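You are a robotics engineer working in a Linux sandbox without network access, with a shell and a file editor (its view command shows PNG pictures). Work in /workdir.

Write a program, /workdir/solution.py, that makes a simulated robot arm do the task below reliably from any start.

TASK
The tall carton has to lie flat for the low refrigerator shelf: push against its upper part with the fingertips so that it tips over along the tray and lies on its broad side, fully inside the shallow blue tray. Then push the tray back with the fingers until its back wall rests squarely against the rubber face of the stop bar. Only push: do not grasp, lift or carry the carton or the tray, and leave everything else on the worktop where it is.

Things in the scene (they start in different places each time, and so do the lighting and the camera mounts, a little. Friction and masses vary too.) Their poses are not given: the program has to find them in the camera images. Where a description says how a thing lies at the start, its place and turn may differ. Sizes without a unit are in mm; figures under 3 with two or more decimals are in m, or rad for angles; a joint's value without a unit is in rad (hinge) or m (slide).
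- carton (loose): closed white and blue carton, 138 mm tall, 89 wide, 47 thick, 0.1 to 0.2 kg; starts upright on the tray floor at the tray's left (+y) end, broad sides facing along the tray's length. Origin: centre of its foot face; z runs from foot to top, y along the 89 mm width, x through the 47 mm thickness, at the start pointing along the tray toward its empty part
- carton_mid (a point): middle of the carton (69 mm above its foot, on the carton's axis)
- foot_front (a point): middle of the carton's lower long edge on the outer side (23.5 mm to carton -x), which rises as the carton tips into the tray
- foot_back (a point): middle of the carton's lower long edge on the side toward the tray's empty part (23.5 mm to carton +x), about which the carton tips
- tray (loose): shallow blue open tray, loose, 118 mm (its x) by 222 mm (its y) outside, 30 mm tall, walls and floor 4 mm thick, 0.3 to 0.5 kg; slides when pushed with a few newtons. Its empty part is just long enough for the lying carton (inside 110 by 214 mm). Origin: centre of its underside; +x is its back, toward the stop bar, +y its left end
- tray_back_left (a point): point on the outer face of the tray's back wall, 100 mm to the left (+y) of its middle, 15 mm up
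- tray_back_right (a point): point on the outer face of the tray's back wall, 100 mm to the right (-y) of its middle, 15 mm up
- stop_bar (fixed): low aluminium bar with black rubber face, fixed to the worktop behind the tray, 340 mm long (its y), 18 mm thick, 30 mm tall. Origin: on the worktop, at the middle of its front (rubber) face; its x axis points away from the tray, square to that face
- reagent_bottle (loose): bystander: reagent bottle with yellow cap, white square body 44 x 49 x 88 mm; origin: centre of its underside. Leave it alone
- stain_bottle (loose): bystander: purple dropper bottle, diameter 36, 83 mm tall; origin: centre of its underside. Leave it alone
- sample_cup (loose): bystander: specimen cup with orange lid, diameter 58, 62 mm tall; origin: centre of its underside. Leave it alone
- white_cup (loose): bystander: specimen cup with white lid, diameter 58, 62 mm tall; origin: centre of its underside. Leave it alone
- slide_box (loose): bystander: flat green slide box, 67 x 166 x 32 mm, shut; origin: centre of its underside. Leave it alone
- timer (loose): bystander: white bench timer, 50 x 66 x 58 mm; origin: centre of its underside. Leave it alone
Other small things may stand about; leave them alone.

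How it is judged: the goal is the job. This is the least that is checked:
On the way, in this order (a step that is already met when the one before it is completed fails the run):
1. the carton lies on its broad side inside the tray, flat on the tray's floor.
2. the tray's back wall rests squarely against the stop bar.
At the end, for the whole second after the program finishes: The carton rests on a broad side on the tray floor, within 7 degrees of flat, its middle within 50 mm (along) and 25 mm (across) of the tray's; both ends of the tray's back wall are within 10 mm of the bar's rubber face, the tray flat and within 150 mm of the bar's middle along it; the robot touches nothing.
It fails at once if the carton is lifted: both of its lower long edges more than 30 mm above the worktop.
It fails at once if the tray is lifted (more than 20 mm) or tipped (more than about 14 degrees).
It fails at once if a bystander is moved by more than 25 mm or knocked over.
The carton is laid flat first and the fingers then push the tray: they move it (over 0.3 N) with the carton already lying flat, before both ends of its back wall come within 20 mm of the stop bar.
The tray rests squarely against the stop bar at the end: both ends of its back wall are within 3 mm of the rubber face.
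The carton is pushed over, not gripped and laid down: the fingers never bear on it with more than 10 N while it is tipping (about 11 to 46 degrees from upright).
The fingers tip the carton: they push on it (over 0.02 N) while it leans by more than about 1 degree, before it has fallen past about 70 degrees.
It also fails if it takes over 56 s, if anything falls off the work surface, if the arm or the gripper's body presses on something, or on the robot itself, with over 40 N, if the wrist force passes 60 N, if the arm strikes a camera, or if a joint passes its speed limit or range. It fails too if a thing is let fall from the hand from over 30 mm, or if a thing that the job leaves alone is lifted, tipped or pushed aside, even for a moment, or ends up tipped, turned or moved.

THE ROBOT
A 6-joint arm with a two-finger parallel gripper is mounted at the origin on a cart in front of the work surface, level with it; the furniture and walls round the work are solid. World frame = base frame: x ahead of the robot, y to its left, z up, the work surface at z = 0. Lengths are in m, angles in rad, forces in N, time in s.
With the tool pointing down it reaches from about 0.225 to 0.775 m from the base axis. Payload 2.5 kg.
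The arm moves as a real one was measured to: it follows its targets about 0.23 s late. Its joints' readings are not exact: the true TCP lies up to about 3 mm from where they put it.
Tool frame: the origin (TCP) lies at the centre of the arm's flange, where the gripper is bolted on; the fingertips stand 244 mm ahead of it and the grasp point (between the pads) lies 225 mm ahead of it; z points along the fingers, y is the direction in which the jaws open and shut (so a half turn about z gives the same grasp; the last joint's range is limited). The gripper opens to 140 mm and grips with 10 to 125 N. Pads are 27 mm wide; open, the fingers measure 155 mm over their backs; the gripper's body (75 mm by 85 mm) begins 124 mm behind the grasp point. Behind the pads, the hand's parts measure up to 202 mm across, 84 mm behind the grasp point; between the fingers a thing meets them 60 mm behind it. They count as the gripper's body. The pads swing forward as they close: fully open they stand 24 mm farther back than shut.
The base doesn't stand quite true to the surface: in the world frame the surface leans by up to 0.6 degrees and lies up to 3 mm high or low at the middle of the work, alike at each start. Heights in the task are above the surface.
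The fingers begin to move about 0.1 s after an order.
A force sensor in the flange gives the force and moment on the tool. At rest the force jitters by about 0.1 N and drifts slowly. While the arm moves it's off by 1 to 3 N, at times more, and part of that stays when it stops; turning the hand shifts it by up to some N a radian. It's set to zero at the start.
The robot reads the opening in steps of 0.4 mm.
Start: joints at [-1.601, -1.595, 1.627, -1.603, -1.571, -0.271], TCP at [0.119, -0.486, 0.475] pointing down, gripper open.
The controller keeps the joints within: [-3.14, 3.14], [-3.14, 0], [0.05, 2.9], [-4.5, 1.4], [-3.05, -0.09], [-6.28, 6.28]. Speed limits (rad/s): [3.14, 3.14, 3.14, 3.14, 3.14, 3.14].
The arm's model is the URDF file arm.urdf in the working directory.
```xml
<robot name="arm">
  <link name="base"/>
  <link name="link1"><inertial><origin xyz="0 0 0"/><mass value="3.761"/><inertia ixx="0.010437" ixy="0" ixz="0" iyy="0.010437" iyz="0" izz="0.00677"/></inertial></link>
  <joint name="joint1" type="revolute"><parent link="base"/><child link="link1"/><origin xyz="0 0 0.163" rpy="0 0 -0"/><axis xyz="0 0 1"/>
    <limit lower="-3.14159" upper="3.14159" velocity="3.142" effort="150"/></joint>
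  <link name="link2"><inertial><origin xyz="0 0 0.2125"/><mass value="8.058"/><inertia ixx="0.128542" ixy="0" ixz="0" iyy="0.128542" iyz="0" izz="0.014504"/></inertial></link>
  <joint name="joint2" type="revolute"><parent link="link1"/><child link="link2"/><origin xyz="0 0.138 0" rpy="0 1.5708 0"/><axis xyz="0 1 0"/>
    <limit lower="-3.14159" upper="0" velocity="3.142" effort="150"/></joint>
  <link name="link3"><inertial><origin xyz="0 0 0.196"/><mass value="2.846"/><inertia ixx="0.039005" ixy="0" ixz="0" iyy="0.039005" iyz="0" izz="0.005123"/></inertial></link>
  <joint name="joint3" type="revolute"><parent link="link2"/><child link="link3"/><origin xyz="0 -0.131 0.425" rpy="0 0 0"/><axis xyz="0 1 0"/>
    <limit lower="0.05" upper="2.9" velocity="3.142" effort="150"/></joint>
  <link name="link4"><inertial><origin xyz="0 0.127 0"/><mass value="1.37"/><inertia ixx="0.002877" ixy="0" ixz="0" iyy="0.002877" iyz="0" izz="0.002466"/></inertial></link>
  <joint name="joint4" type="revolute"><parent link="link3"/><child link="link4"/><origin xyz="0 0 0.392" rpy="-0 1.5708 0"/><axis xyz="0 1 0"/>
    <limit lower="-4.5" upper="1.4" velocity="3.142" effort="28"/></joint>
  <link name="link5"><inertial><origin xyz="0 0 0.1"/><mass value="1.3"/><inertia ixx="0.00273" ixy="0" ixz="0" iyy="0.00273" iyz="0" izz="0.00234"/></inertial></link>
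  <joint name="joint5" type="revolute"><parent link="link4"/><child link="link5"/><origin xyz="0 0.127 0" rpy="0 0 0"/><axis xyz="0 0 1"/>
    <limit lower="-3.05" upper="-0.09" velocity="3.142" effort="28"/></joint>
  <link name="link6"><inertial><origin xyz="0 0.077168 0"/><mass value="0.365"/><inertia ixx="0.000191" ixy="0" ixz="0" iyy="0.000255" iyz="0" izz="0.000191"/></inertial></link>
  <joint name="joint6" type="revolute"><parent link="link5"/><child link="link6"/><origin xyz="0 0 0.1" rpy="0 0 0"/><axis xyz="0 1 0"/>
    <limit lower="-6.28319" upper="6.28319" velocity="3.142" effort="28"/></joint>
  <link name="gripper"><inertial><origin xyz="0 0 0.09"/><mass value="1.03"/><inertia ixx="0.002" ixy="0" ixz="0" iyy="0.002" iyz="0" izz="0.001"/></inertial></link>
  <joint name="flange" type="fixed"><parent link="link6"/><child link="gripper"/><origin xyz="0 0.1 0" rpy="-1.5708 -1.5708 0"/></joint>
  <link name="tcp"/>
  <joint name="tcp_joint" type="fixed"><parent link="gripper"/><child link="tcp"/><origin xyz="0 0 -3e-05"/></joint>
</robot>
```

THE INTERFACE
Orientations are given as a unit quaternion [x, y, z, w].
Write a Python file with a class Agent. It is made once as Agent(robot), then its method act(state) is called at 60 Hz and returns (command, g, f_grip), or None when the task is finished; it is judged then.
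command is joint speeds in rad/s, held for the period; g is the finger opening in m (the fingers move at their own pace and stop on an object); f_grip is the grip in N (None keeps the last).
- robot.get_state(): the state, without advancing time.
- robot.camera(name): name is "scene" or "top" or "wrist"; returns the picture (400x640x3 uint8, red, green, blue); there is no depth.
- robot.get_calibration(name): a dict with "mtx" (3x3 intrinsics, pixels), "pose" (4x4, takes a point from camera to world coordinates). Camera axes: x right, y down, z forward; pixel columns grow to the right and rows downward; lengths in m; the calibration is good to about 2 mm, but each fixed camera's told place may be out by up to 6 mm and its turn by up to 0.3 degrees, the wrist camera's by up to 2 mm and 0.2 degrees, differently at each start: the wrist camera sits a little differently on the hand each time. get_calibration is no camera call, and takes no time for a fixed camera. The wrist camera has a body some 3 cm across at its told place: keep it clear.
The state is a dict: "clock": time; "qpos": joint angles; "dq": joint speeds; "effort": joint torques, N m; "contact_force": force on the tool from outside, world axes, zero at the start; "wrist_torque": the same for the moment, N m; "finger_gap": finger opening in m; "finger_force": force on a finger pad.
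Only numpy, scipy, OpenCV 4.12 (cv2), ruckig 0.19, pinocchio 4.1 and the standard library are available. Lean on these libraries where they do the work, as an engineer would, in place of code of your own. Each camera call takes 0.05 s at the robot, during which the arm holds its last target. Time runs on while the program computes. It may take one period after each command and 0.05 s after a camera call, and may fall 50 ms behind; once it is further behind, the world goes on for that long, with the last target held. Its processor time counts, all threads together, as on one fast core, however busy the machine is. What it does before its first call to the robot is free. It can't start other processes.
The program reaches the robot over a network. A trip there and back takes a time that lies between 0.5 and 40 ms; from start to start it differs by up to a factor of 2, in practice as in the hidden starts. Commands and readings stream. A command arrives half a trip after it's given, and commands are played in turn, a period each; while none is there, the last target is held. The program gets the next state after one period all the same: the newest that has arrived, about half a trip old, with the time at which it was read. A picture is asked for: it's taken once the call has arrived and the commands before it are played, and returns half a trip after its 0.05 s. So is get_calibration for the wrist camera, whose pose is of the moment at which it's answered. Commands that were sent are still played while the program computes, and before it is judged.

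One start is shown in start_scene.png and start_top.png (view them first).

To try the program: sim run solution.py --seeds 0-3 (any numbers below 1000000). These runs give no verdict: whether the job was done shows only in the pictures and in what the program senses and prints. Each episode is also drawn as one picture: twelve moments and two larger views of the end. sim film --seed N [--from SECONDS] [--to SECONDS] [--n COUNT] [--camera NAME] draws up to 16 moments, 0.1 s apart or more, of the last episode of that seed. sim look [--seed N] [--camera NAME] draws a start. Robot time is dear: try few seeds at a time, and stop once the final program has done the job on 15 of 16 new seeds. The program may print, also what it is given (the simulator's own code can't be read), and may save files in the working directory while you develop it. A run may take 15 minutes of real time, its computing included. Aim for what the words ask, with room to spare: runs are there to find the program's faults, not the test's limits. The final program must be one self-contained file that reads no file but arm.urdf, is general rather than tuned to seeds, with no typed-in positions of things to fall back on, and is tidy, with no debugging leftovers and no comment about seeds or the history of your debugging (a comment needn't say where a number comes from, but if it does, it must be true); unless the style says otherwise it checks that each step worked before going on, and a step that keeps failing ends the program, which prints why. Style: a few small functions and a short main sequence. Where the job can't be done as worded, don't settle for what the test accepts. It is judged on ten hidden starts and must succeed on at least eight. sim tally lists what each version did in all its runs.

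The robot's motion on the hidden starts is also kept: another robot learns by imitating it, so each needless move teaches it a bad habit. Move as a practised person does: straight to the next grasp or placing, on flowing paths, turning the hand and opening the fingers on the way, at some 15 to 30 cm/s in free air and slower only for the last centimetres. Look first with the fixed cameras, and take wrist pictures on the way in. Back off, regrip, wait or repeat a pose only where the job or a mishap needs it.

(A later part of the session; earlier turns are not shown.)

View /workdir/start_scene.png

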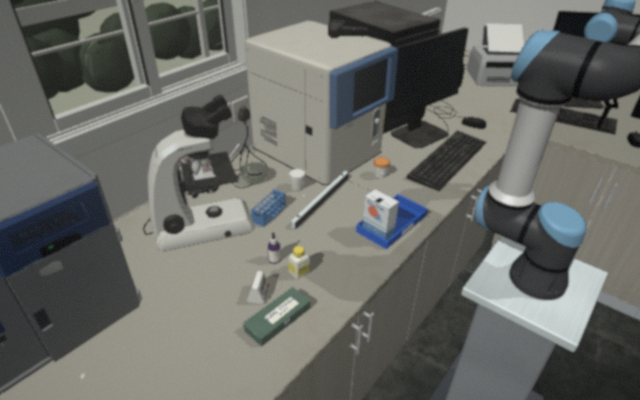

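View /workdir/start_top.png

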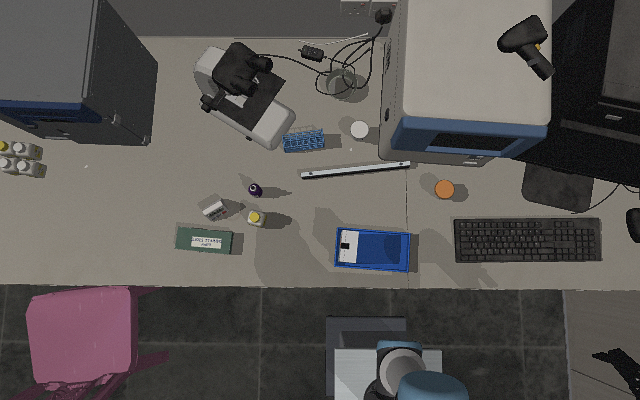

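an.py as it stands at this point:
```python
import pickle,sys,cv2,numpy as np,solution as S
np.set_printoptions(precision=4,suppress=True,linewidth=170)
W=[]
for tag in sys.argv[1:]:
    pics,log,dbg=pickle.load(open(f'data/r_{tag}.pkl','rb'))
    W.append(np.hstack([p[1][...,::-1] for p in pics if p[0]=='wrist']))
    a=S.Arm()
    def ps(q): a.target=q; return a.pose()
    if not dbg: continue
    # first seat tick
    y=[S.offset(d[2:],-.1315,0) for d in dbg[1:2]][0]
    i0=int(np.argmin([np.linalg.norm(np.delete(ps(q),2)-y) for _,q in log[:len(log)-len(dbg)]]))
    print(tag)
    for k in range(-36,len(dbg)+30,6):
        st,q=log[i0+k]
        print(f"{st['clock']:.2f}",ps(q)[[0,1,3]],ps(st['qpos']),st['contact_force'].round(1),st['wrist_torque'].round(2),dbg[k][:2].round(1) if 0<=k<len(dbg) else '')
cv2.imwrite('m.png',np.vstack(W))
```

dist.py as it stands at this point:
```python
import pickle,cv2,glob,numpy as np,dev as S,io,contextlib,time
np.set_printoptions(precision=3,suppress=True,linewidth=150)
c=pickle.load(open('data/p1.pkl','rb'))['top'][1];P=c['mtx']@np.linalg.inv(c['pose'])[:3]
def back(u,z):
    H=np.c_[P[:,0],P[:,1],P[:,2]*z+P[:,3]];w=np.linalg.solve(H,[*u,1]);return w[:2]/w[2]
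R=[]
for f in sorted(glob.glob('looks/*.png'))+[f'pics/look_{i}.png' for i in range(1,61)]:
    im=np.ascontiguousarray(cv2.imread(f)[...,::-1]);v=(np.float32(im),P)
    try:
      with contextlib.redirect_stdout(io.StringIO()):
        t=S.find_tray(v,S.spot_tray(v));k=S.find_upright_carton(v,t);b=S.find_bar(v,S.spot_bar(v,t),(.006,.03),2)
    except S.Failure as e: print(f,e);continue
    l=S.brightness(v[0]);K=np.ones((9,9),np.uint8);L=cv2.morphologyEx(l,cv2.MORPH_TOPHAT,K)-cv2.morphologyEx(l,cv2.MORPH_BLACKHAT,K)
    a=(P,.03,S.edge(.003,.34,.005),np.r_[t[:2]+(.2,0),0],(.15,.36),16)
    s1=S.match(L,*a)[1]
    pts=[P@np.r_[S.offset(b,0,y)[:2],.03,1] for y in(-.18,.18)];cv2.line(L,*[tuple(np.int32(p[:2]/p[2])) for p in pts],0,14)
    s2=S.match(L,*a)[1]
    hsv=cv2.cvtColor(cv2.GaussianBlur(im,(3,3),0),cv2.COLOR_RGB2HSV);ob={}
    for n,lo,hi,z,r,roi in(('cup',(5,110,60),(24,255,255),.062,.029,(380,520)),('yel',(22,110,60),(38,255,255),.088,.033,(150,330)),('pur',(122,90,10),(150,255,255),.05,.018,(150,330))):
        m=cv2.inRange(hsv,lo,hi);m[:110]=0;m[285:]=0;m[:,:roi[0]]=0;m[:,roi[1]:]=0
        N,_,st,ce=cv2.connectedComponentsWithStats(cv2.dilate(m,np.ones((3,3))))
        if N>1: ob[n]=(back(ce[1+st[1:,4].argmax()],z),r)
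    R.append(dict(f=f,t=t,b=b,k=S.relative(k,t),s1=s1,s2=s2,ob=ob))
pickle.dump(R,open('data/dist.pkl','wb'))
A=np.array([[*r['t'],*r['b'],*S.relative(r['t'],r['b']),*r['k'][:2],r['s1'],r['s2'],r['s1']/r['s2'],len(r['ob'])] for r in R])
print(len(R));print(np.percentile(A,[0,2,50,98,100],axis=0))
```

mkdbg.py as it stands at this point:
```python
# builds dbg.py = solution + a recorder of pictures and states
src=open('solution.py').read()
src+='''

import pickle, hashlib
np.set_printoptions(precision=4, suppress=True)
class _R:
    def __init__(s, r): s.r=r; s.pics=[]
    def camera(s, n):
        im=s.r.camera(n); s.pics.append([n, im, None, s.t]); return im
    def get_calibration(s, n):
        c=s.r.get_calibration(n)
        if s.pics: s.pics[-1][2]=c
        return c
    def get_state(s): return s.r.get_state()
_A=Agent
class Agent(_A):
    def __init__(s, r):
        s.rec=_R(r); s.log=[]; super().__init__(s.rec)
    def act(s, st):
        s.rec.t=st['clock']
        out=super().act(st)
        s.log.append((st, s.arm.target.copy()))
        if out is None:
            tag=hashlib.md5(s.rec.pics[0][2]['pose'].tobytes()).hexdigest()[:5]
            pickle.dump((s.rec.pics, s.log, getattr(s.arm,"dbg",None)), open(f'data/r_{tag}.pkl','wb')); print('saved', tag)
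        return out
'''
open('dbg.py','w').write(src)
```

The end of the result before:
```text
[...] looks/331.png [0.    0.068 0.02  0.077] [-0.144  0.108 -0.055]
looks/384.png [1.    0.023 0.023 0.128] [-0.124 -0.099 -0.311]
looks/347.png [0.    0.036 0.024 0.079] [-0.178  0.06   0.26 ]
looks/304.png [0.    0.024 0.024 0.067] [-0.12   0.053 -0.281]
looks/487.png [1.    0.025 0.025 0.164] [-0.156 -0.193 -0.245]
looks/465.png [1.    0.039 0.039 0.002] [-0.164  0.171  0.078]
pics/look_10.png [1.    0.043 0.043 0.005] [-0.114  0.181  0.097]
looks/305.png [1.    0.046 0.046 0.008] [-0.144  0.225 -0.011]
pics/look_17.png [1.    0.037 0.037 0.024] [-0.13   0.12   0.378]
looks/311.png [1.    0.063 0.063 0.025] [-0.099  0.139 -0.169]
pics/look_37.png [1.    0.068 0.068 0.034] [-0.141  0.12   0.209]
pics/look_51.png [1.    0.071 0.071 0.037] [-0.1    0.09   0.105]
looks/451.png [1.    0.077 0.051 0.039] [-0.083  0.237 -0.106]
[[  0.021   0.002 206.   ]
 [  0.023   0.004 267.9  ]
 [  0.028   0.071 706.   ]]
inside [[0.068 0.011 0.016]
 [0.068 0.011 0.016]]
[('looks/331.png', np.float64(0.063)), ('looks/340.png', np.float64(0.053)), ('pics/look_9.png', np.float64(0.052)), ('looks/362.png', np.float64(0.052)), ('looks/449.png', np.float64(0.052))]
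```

```bash
cd /workdir; sed -i "s/open('solution.py')/open('dev.py')/" mkdbg.py; python mkdbg.py; python -c "
import pickle,dev as S
R=pickle.load(open('data/dist.pkl','rb'))
for r in sorted(R,key=lambda r:-abs(r['t'][2]-r['b'][2]))[:6]: print(r['f'],S.relative(r['t'],r['b']))"; sim run dbg.py --seeds 327,377,102 || sim run dbg.py --seeds 327-327
```

```text
looks/442.png [-0.20083517  0.01588291  0.71468858]
looks/380.png [-0.15751097 -0.1846278  -0.68591838]
looks/346.png [-0.19268695  0.08035784  0.67385451]
looks/397.png [-0.22202933 -0.03897975  0.66879121]
looks/493.png [-0.15463953 -0.12421056 -0.66677313]
looks/357.png [-0.22995231 -0.13539302 -0.63957053]
seed 327: ran (16.91 s, 0.19 s of it while the program computed)
  peaks (forces smoothed over 0.04 s; joint_speed as a share of its limit): {'wrist_N': 29.79, 'joint_speed': 0.45}
  printed:
    tray [ 0.5063 -0.0489 -0.3179] 0.6186733841896057
    upright [0.0027 0.0781 0.0123] 0.25807249546051025
    bar [ 0.6541  0.1135 -0.0896] 0.5196712613105774
    tray [ 0.514  -0.0434 -0.311 ] 0.736426830291748
    fallen [(0.345, 'flat', -0.0129), (0.164, 'propped', -0.0701)]
    side -0.03900000000000001 from [-0.1327 -0.1749 -0.2213] slide to [ 0.5298  0.0916 -0.0896]
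    tray [ 0.5319  0.0898 -0.0821] 0.7499794960021973
    seated [-0.0596 -0.0397  0.0123] 1.8333333333333333
    tray [ 0.5973  0.0844 -0.0767] 0.652553379535675
    bar [ 0.6605  0.1189 -0.081 ] 0.4144454002380371
    fallen [(0.336, 'flat', -0.0136), (0.136, 'propped', -0.07)]
    GAPS [0.3, 0.28] [-0.0602 -0.0395  0.0043]
    Done: the carton lies flat and the tray rests against the bar, -39 mm from its middle (gap seen: 0.3 mm).
    saved 4b043
seed 377: ran (17.97 s, 0.15 s of it while the program computed)
  peaks (forces smoothed over 0.04 s; joint_speed as a share of its limit): {'wrist_N': 30.44, 'joint_speed': 0.47}
  printed:
    tray [0.5319 0.2183 0.0293] 0.640944242477417
    upright [ 0.0064  0.0753 -0.0137] 0.1657276451587677
    bar [ 0.6407 -0.0146 -0.0697] 0.4876435399055481
    tray [0.5355 0.2235 0.0347] 0.7629575133323669
    fallen [(0.381, 'flat', -0.0141), (0.234, 'propped', -0.0776)]
    side 0.046000000000000006 from [-0.1247  0.2247  0.1044] slide to [ 0.5237  0.0452 -0.0697]
    tray [ 0.5217  0.0471 -0.0592] 0.9147601127624512
    seated [-0.0599  0.0455  0.0087] 1.65
    tray [ 0.5878  0.0406 -0.0626] 0.7778869867324829
    bar [ 0.6441 -0.0069 -0.0622] 0.6296179890632629
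    fallen [(0.49, 'flat', -0.0145), (0.247, 'propped', -0.0708)]
    GAPS [0.04, -0.12] [-0.0592  0.0439 -0.0004]
    Done: the carton lies flat and the tray rests against the bar, 44 mm from its middle (gap seen: 0.0 mm).
    saved 4e0fd
seed 102: ran (17.72 s, 0.14 s of it while the program computed)
  peaks (forces smoothed over 0.04 s; joint_speed as a share of its limit): {'wrist_N': 25.25, 'joint_speed': 0.45}
  printed:
    tray [ 0.4369  0.0355 -0.1623] 0.7208096385002136
    upright [ 0.0055  0.074  -0.0097] 0.3054431676864624
    bar [ 0.6833  0.2072 -0.0492] 0.4397105872631073
    tray [ 0.4318  0.0309 -0.1484] 0.7631314992904663
    fallen [(0.489, 'flat', -0.018), (0.248, 'propped', -0.0696)]
    side -0.03900000000000001 from [-0.2377 -0.1836 -0.0992] slide to [ 0.4394  0.1753 -0.0492]
    tray [ 0.442   0.1748 -0.0372] 0.7836912870407104
    seated [-0.0595 -0.0395  0.009 ] 1.7333333333333334
    tray [ 0.6161  0.1661 -0.0415] 0.7209117412567139
    bar [ 0.6772  0.2064 -0.0402] 0.46130698919296265
    fallen [(0.471, 'flat', -0.0188), (0.175, 'propped', -0.0752)]
    GAPS [-0.34, 0.32] [-0.0594 -0.0427 -0.0012]
    Done: the carton lies flat and the tray rests against the bar, -43 mm from its middle (gap seen: 0.3 mm).
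    saved 48439
seed 102 drawn, picture: /workdir/pics/film_36_102.png
seed 327 drawn, picture: /workdir/pics/film_36_327.png
seed 377 drawn, picture: /workdir/pics/film_36_377.png
3 run
```

View /workdir/pics/film_36_327.png

```bash
cd /workdir; cat > an.py <<'E'
import pickle,sys,cv2,numpy as np,dev as S
np.set_printoptions(precision=3,suppress=True,linewidth=170)
W=[]
for n,tag in enumerate(sys.argv[1:]):
    pics,log,dbg=pickle.load(open(f'data/r_{tag}.pkl','rb'))
    W.append(np.hstack([p[1][...,::-1] for p in pics if p[0]=='wrist']))
    a=S.Arm()
    if n<2:
      print(tag)
      for st,q in log[210::12]:
        a.joints=st['qpos'];print(f"{st['clock']:.2f}",a.flange(st['qpos']).translation,round(a.yaw(),3),st['contact_force'].round(1),st['wrist_torque'].round(2),round(st['finger_gap'],3))
cv2.imwrite('m.png',np.vstack(W))
E
python an.py 4b043 4e0fd 48439
```

View /workdir/m.png

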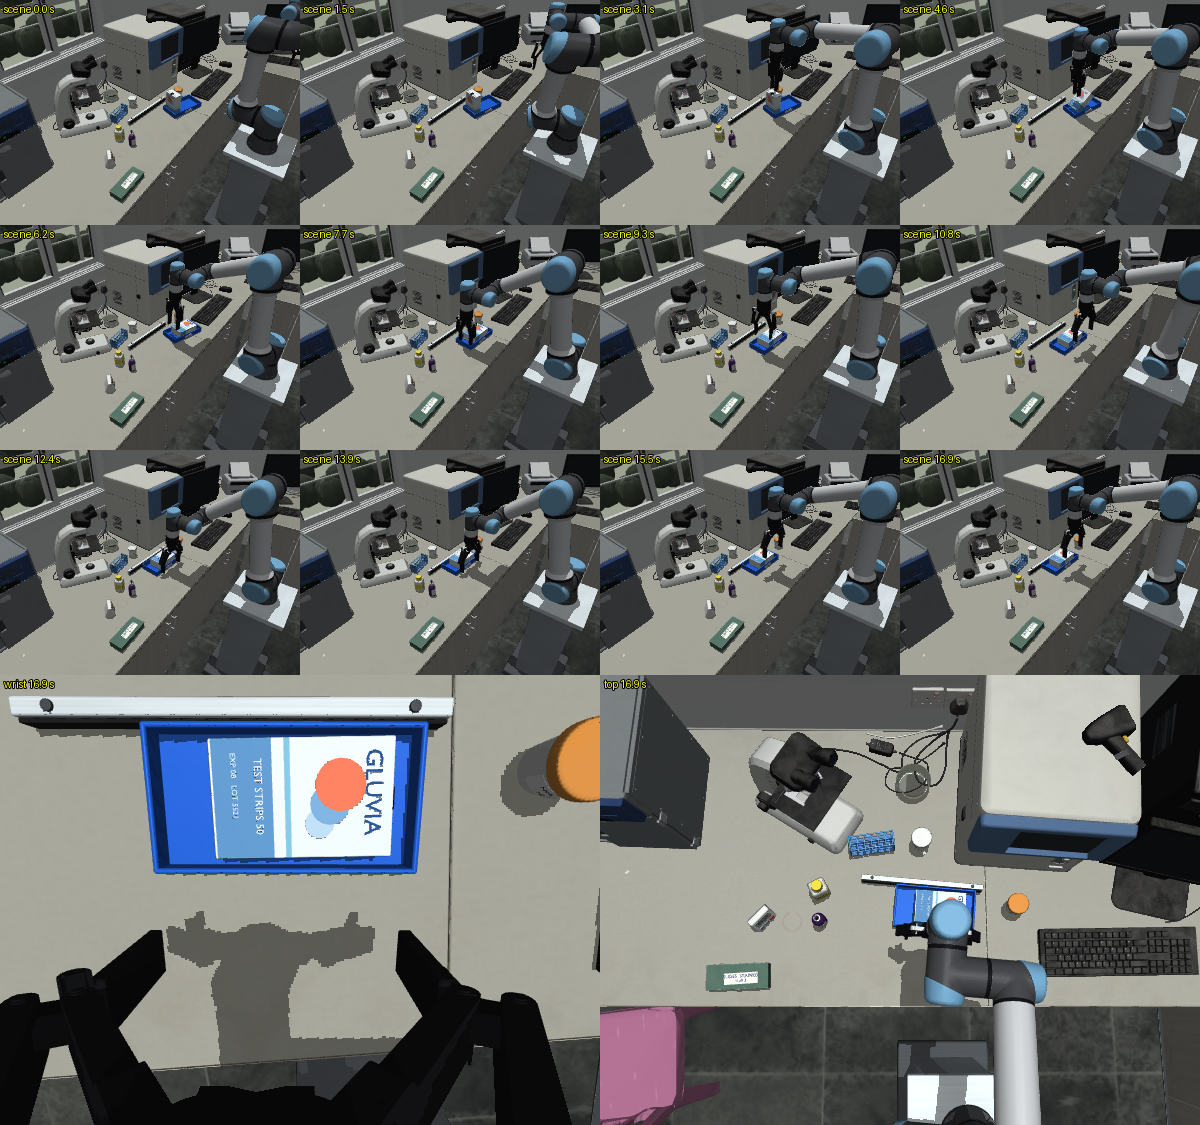

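```text
4b043
3.66 [0.551 0.078 0.368] -1.888 [ 1.1  1.8 -0.1] [ 0.04 -0.03  0.  ] 0.03
3.86 [0.546 0.063 0.364] -1.889 [0.7 2.  0.2] [ 0.14 -0.08 -0.01] 0.03
4.06 [0.542 0.049 0.365] -1.889 [ 1.7  1.  -0.2] [ 0.08 -0.07 -0.  ] 0.03
4.26 [0.537 0.036 0.367] -1.889 [ 0.9  0.6 -0.2] [ 0.04 -0.06  0.  ] 0.03
4.46 [0.533 0.023 0.369] -1.889 [1.2 0.9 0.2] [ 0.02 -0.03  0.01] 0.03
4.66 [0.528 0.01  0.37 ] -1.889 [ 0.7  1.  -0.8] [ 0.03 -0.03  0.  ] 0.03
4.86 [ 0.524 -0.003  0.372] -1.889 [ 0.   1.7 -0.3] [-0.01 -0.01 -0.  ] 0.03
5.06 [ 0.522 -0.009  0.373] -1.889 [ 0.9  0.9 -0.2] [-0.   -0.04  0.02] 0.03
5.42 [ 0.521 -0.011  0.373] -1.889 [ 0.8  1.2 -0.4] [ 0.03 -0.03 -0.01] 0.03
5.62 [ 0.521 -0.011  0.373] -1.889 [ 0.6  1.  -0.2] [ 0.01 -0.01 -0.01] 0.03
5.83 [ 0.525 -0.003  0.369] -1.888 [ 0.9 -0.4 -0. ] [-0.1   0.01  0.02] 0.045
6.03 [0.534 0.02  0.351] -1.884 [0.9 1.5 0.7] [ 0.09 -0.07  0.02] 0.069
6.22 [0.539 0.032 0.32 ] -1.882 [1.1 1.5 1. ] [ 0.05 -0.04  0.01] 0.07
6.42 [0.54  0.034 0.287] -1.882 [-0.3  0.7 -0.1] [ 0.02 -0.03  0.01] 0.07
6.62 [0.54  0.036 0.265] -1.882 [ 0.9 -1.2 -0.8] [-0.04 -0.02  0.04] 0.07
6.83 [0.541 0.044 0.256] -1.869 [ 0.9  0.1 -0.9] [-0.01 -0.04  0.01] 0.07
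7.03 [0.539 0.058 0.254] -1.817 [-0.9 -1.2  2.1] [-0.91  0.1  -0.12] 0.07
7.22 [0.535 0.074 0.254] -1.742 [ 0.6 -3.1  3.6] [-0.99  0.   -0.06] 0.07
7.42 [0.532 0.092 0.254] -1.685 [-0.3 -3.2  4.2] [-1.13  0.07 -0.03] 0.07
7.62 [0.533 0.114 0.254] -1.666 [-0.2 -2.9  3. ] [-1.06  0.07  0.01] 0.07
7.83 [0.534 0.138 0.254] -1.662 [ 0.5 -3.3  2.8] [-1.02  0.06  0.  ] 0.07
8.03 [0.536 0.161 0.254] -1.661 [-0.  -2.9  3.4] [-0.94  0.05 -0.  ] 0.07
8.22 [0.538 0.178 0.254] -1.66 [-0.2 -2.9  3.5] [-0.91  0.05  0.  ] 0.07
8.43 [0.538 0.183 0.254] -1.66 [ 0.6 -2.7  2.3] [-0.89 -0.07  0.03] 0.07
8.62 [0.538 0.184 0.259] -1.66 [ 0.5  0.8 -1.5] [ 0.07 -0.03 -0.  ] 0.07
8.82 [0.538 0.181 0.281] -1.66 [ 0.5  1.1 -0.7] [ 0.04 -0.02 -0.01] 0.07
9.03 [0.537 0.176 0.312] -1.65 [-0.4  0.2 -0.2] [ 0.04 -0.06 -0.02] 0.071
9.22 [0.53  0.168 0.333] -1.541 [0.1 0.4 0.3] [ 0.04 -0.06  0.  ] 0.08
9.43 [0.515 0.157 0.338] -1.325 [ 0.1  0.6 -0.1] [ 0.02 -0.01 -0.  ] 0.091
9.62 [0.498 0.146 0.338] -1.074 [ 0.2 -0.5 -1.3] [ 0.   -0.01 -0.01] 0.103
9.82 [0.481 0.134 0.337] -0.816 [-1.2 -1.3 -0.3] [-0.03  0.01 -0.05] 0.115
10.03 [0.464 0.122 0.335] -0.557 [-0.1 -2.   0.6] [-0.04 -0.   -0.06] 0.126
10.22 [0.447 0.11  0.333] -0.306 [-0.4 -3.5 -0. ] [-0.09  0.04 -0.11] 0.136
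10.43 [0.437 0.103 0.331] -0.148 [-1.  -2.9 -0.4] [-0.11  0.04 -0.12] 0.14
10.74 [0.433 0.101 0.33 ] -0.094 [ 0.1 -3.   0.1] [-0.07  0.01 -0.13] 0.14
10.94 [0.433 0.1   0.329] -0.09 [ 0.1 -3.6  0.9] [-0.07 -0.   -0.12] 0.14
11.14 [0.434 0.099 0.314] -0.086 [-1.3 -3.7  0.1] [-0.08 -0.   -0.13] 0.14
11.34 [0.435 0.098 0.283] -0.083 [-0.7 -3.3 -0.8] [-0.07  0.01 -0.12] 0.14
11.54 [0.438 0.098 0.252] -0.082 [-0.4 -2.9 -0.2] [-0.06  0.07 -0.13] 0.14
11.74 [0.452 0.097 0.238] -0.082 [-0.4 -3.4 -0.3] [-0.08  0.04 -0.13] 0.14
11.94 [0.474 0.095 0.235] -0.085 [-4.4 -3.2  2.4] [ 0.01  1.03 -0.13] 0.14
12.14 [0.497 0.094 0.234] -0.088 [-3.8 -2.6  4. ] [-0.02  0.97 -0.14] 0.14
12.34 [0.513 0.093 0.234] -0.089 [-4.  -3.1  3.7] [-0.02  0.93 -0.15] 0.14
12.54 [0.519 0.093 0.234] -0.089 [-3.8 -3.1  3.9] [-0.04  0.99 -0.15] 0.14
12.74 [0.521 0.092 0.234] -0.09 [-4.1 -3.3  4. ] [-0.03  1.02 -0.14] 0.14
12.94 [0.522 0.092 0.234] -0.09 [-4.1 -3.   3.8] [-0.01  0.99 -0.14] 0.14
13.14 [0.524 0.092 0.234] -0.09 [-3.8 -3.   3.4] [-0.02  0.99 -0.13] 0.14
13.34 [0.525 0.092 0.234] -0.089 [-13.6  -4.8  12.7] [-0.09  3.8   0.16] 0.14
13.54 [0.525 0.092 0.234] -0.088 [-21.6  -6.1  19.6] [-0.2   6.24  0.38] 0.14
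13.74 [0.526 0.091 0.234] -0.084 [-21.4  -6.5  19.3] [-0.19  6.38  0.4 ] 0.14
13.94 [0.526 0.091 0.234] -0.081 [-19.   -5.6  16.4] [-0.15  5.4   0.26] 0.14
14.14 [0.526 0.09  0.234] -0.077 [-16.9  -2.3  14.3] [ 0.17  4.84 -0.42] 0.14
14.34 [0.526 0.09  0.234] -0.076 [-17.8  -0.3  15.3] [ 0.13  5.26 -1.01] 0.14
14.54 [0.524 0.09  0.235] -0.077 [ 0.  -3.7 -0.4] [-0.09 -0.06 -0.15] 0.14
14.74 [0.516 0.091 0.246] -0.077 [-0.2 -3.9 -1.3] [-0.07  0.05 -0.13] 0.14
14.94 [0.511 0.091 0.283] -0.077 [-1.2 -3.7 -0.3] [-0.07  0.05 -0.14] 0.14
15.14 [0.51  0.092 0.326] -0.077 [-0.1 -4.1  0.8] [-0.08 -0.   -0.13] 0.14
15.34 [0.509 0.092 0.345] -0.077 [-0.1 -3.3  0.4] [-0.08  0.01 -0.13] 0.14
4e0fd
3.65 [0.525 0.243 0.423] -1.535 [ 1.4 -1.1  0.5] [-0.04 -0.11 -0.03] 0.03
3.85 [0.534 0.296 0.417] -1.54 [ 1.2 -2.6  0.4] [-0.   -0.07 -0.02] 0.03
4.05 [0.535 0.342 0.407] -1.541 [-0.1 -0.5  0.7] [ 0.14 -0.02 -0.03] 0.03
4.25 [0.535 0.359 0.383] -1.541 [ 1.2  0.1 -0.1] [ 0.13 -0.03 -0.02] 0.03
4.45 [0.535 0.349 0.367] -1.541 [0.3 0.  0.5] [ 0.   -0.02 -0.01] 0.03
4.65 [0.535 0.333 0.364] -1.542 [ 0.  -0.2  0.5] [ 0.14  0.01 -0.02] 0.03
4.85 [0.536 0.319 0.365] -1.541 [-0.3 -0.8  0.5] [ 0.06 -0.01 -0.02] 0.03
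5.05 [0.536 0.305 0.367] -1.541 [-0.2 -0.2 -0.6] [-0.01 -0.02 -0.01] 0.03
5.25 [0.536 0.291 0.369] -1.542 [ 0.2 -0.7  0.2] [-0.01 -0.02 -0.01] 0.03
5.45 [0.537 0.277 0.371] -1.542 [ 0.6 -0.7  1. ] [-0.02 -0.02 -0.01] 0.03
5.65 [0.537 0.264 0.372] -1.542 [ 0.7 -1.2 -0.6] [-0.06 -0.01 -0.01] 0.03
5.85 [0.537 0.258 0.373] -1.542 [ 0.4 -1.6  0.5] [-0.04 -0.02 -0.02] 0.03
6.17 [0.537 0.256 0.373] -1.542 [-0.1 -0.7  0.2] [-0.02 -0.01 -0.02] 0.03
6.37 [0.537 0.256 0.373] -1.541 [-0.3 -1.4  0.4] [-0.06 -0.02 -0.01] 0.03
6.57 [0.537 0.267 0.371] -1.541 [ 0.7 -2.5  0.2] [-0.18 -0.02 -0.02] 0.04
6.77 [0.535 0.305 0.362] -1.539 [-1.5 -1.7  0.9] [-0.02 -0.02 -0.02] 0.06
6.97 [0.533 0.342 0.344] -1.537 [-0.5 -0.   1.3] [ 0.12 -0.02 -0.03] 0.07
7.17 [0.532 0.356 0.314] -1.536 [-0.7 -1.  -0.2] [ 0.03 -0.02 -0.01] 0.07
7.37 [0.531 0.358 0.282] -1.536 [ 0.9 -0.9  0.7] [-0.   -0.02 -0.02] 0.07
7.57 [0.531 0.357 0.263] -1.537 [ 0.3 -0.   0.6] [ 0.03 -0.02 -0.01] 0.07
7.77 [0.533 0.349 0.256] -1.554 [0.3 3.  3. ] [ 0.9  -0.24  0.09] 0.07
7.97 [0.539 0.334 0.254] -1.601 [0.8 2.1 3. ] [ 0.85 -0.12  0.02] 0.07
8.17 [0.541 0.314 0.254] -1.631 [1.  2.  4.1] [ 0.83 -0.1  -0.01] 0.07
8.37 [0.541 0.29  0.254] -1.638 [1.3 1.2 1.9] [ 0.74 -0.08 -0.03] 0.07
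8.57 [0.539 0.267 0.254] -1.64 [0.4 0.6 1.3] [ 0.66 -0.1  -0.02] 0.07
8.77 [0.538 0.243 0.254] -1.64 [1.2 0.5 1.2] [ 0.57 -0.1  -0.03] 0.07
8.97 [0.536 0.219 0.254] -1.64 [1.5 1.1 0.5] [ 0.5  -0.13 -0.01] 0.07
9.17 [0.534 0.195 0.254] -1.64 [ 1.  -0.9 -1.1] [ 0.39 -0.09 -0.03] 0.07
9.37 [0.533 0.177 0.254] -1.641 [ 1.  -0.2 -1.6] [ 0.29 -0.06 -0.02] 0.07
9.57 [0.532 0.171 0.254] -1.641 [ 1.2 -0.1 -0.8] [ 0.37 -0.09 -0.01] 0.07
9.77 [0.532 0.17  0.258] -1.64 [ 1.7 -1.9 -0.6] [-0.05 -0.02 -0.03] 0.07
9.97 [0.533 0.173 0.279] -1.641 [ 1.8 -1.9 -1. ] [-0.04 -0.02 -0.02] 0.07
10.17 [0.533 0.177 0.31 ] -1.633 [ 0.2 -1.4  0.5] [ 0.02 -0.05 -0.02] 0.071
10.37 [0.527 0.172 0.332] -1.54 [ 0.6 -0.1  0.3] [ 0.04 -0.05 -0.02] 0.078
10.57 [0.513 0.156 0.338] -1.34 [0.9 0.8 0.4] [ 0.01 -0.04 -0.  ] 0.089
10.77 [0.497 0.137 0.338] -1.103 [-0.6  0.6 -0.7] [0.02 0.   0.02] 0.1
10.97 [0.48  0.116 0.337] -0.858 [-1.5  1.7  0.2] [0.03 0.   0.04] 0.111
11.17 [0.463 0.096 0.336] -0.611 [-0.4  1.7 -0.3] [0.04 0.02 0.05] 0.122
11.37 [0.447 0.076 0.333] -0.365 [-1.8  2.4  0.4] [0.03 0.04 0.05] 0.133
11.57 [0.433 0.06  0.331] -0.168 [-4.2  1.7 -0.6] [-0.02  0.12  0.07] 0.14
11.88 [0.427 0.053 0.33 ] -0.078 [-3.7  2.1  0.1] [0.03 0.06 0.07] 0.14
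12.08 [0.427 0.052 0.33 ] -0.071 [-3.5  2.7 -0.1] [0.03 0.06 0.07] 0.14
12.28 [0.426 0.052 0.323] -0.067 [-4.2  2.6  1. ] [0.04 0.07 0.07] 0.14
12.48 [0.425 0.053 0.297] -0.062 [-4.6  2.2  0.7] [0.05 0.07 0.08] 0.14
12.68 [0.426 0.053 0.264] -0.06 [-4.2  2.   0.5] [0.05 0.11 0.08] 0.14
12.88 [0.435 0.052 0.242] -0.059 [-4.3  1.5 -0.4] [0.06 0.13 0.08] 0.14
13.08 [0.454 0.051 0.236] -0.061 [-6.8  2.9  2.2] [0.12 0.81 0.08] 0.14
13.28 [0.477 0.049 0.235] -0.065 [-7.2  2.8  3.6] [0.12 0.81 0.09] 0.14
13.48 [0.497 0.047 0.234] -0.068 [-6.5  2.1  2.7] [0.1  0.69 0.09] 0.14
13.68 [0.507 0.046 0.234] -0.069 [-6.6  2.8  2.6] [0.11 0.77 0.09] 0.14
13.88 [0.509 0.046 0.234] -0.07 [-6.9  2.8  3.1] [0.1  0.85 0.09] 0.14
14.08 [0.511 0.046 0.234] -0.07 [-6.8  2.2  3.6] [0.1  0.83 0.08] 0.14
14.28 [0.512 0.046 0.234] -0.07 [-7.   2.2  2.9] [0.09 0.83 0.08] 0.14
14.48 [0.513 0.046 0.234] -0.07 [-11.4   2.2   8. ] [0.12 2.21 0.23] 0.14
14.68 [0.514 0.046 0.234] -0.069 [-23.1   0.5  18.4] [0.13 5.66 0.69] 0.14
14.88 [0.514 0.045 0.234] -0.066 [-26.7  -0.8  21. ] [0.03 6.72 0.77] 0.14
15.08 [0.515 0.045 0.234] -0.062 [-24.2  -0.1  18.9] [0.09 6.03 0.55] 0.14
15.28 [0.515 0.045 0.234] -0.06 [-22.1   6.8  16.9] [ 0.49  5.53 -0.89] 0.14
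15.48 [0.514 0.045 0.234] -0.06 [-15.3   4.5   8.7] [ 0.12  3.47 -0.31] 0.14
15.68 [0.509 0.045 0.237] -0.061 [-3.3  2.  -0.9] [0.03 0.03 0.06] 0.14
15.88 [0.501 0.045 0.262] -0.061 [-3.5  2.7 -1.5] [0.04 0.09 0.07] 0.14
16.08 [0.499 0.045 0.307] -0.061 [-2.9  2.3  0.9] [0.04 0.06 0.07] 0.14
16.28 [0.498 0.046 0.339] -0.061 [-3.   2.1  1.3] [0.05 0.08 0.08] 0.14
```

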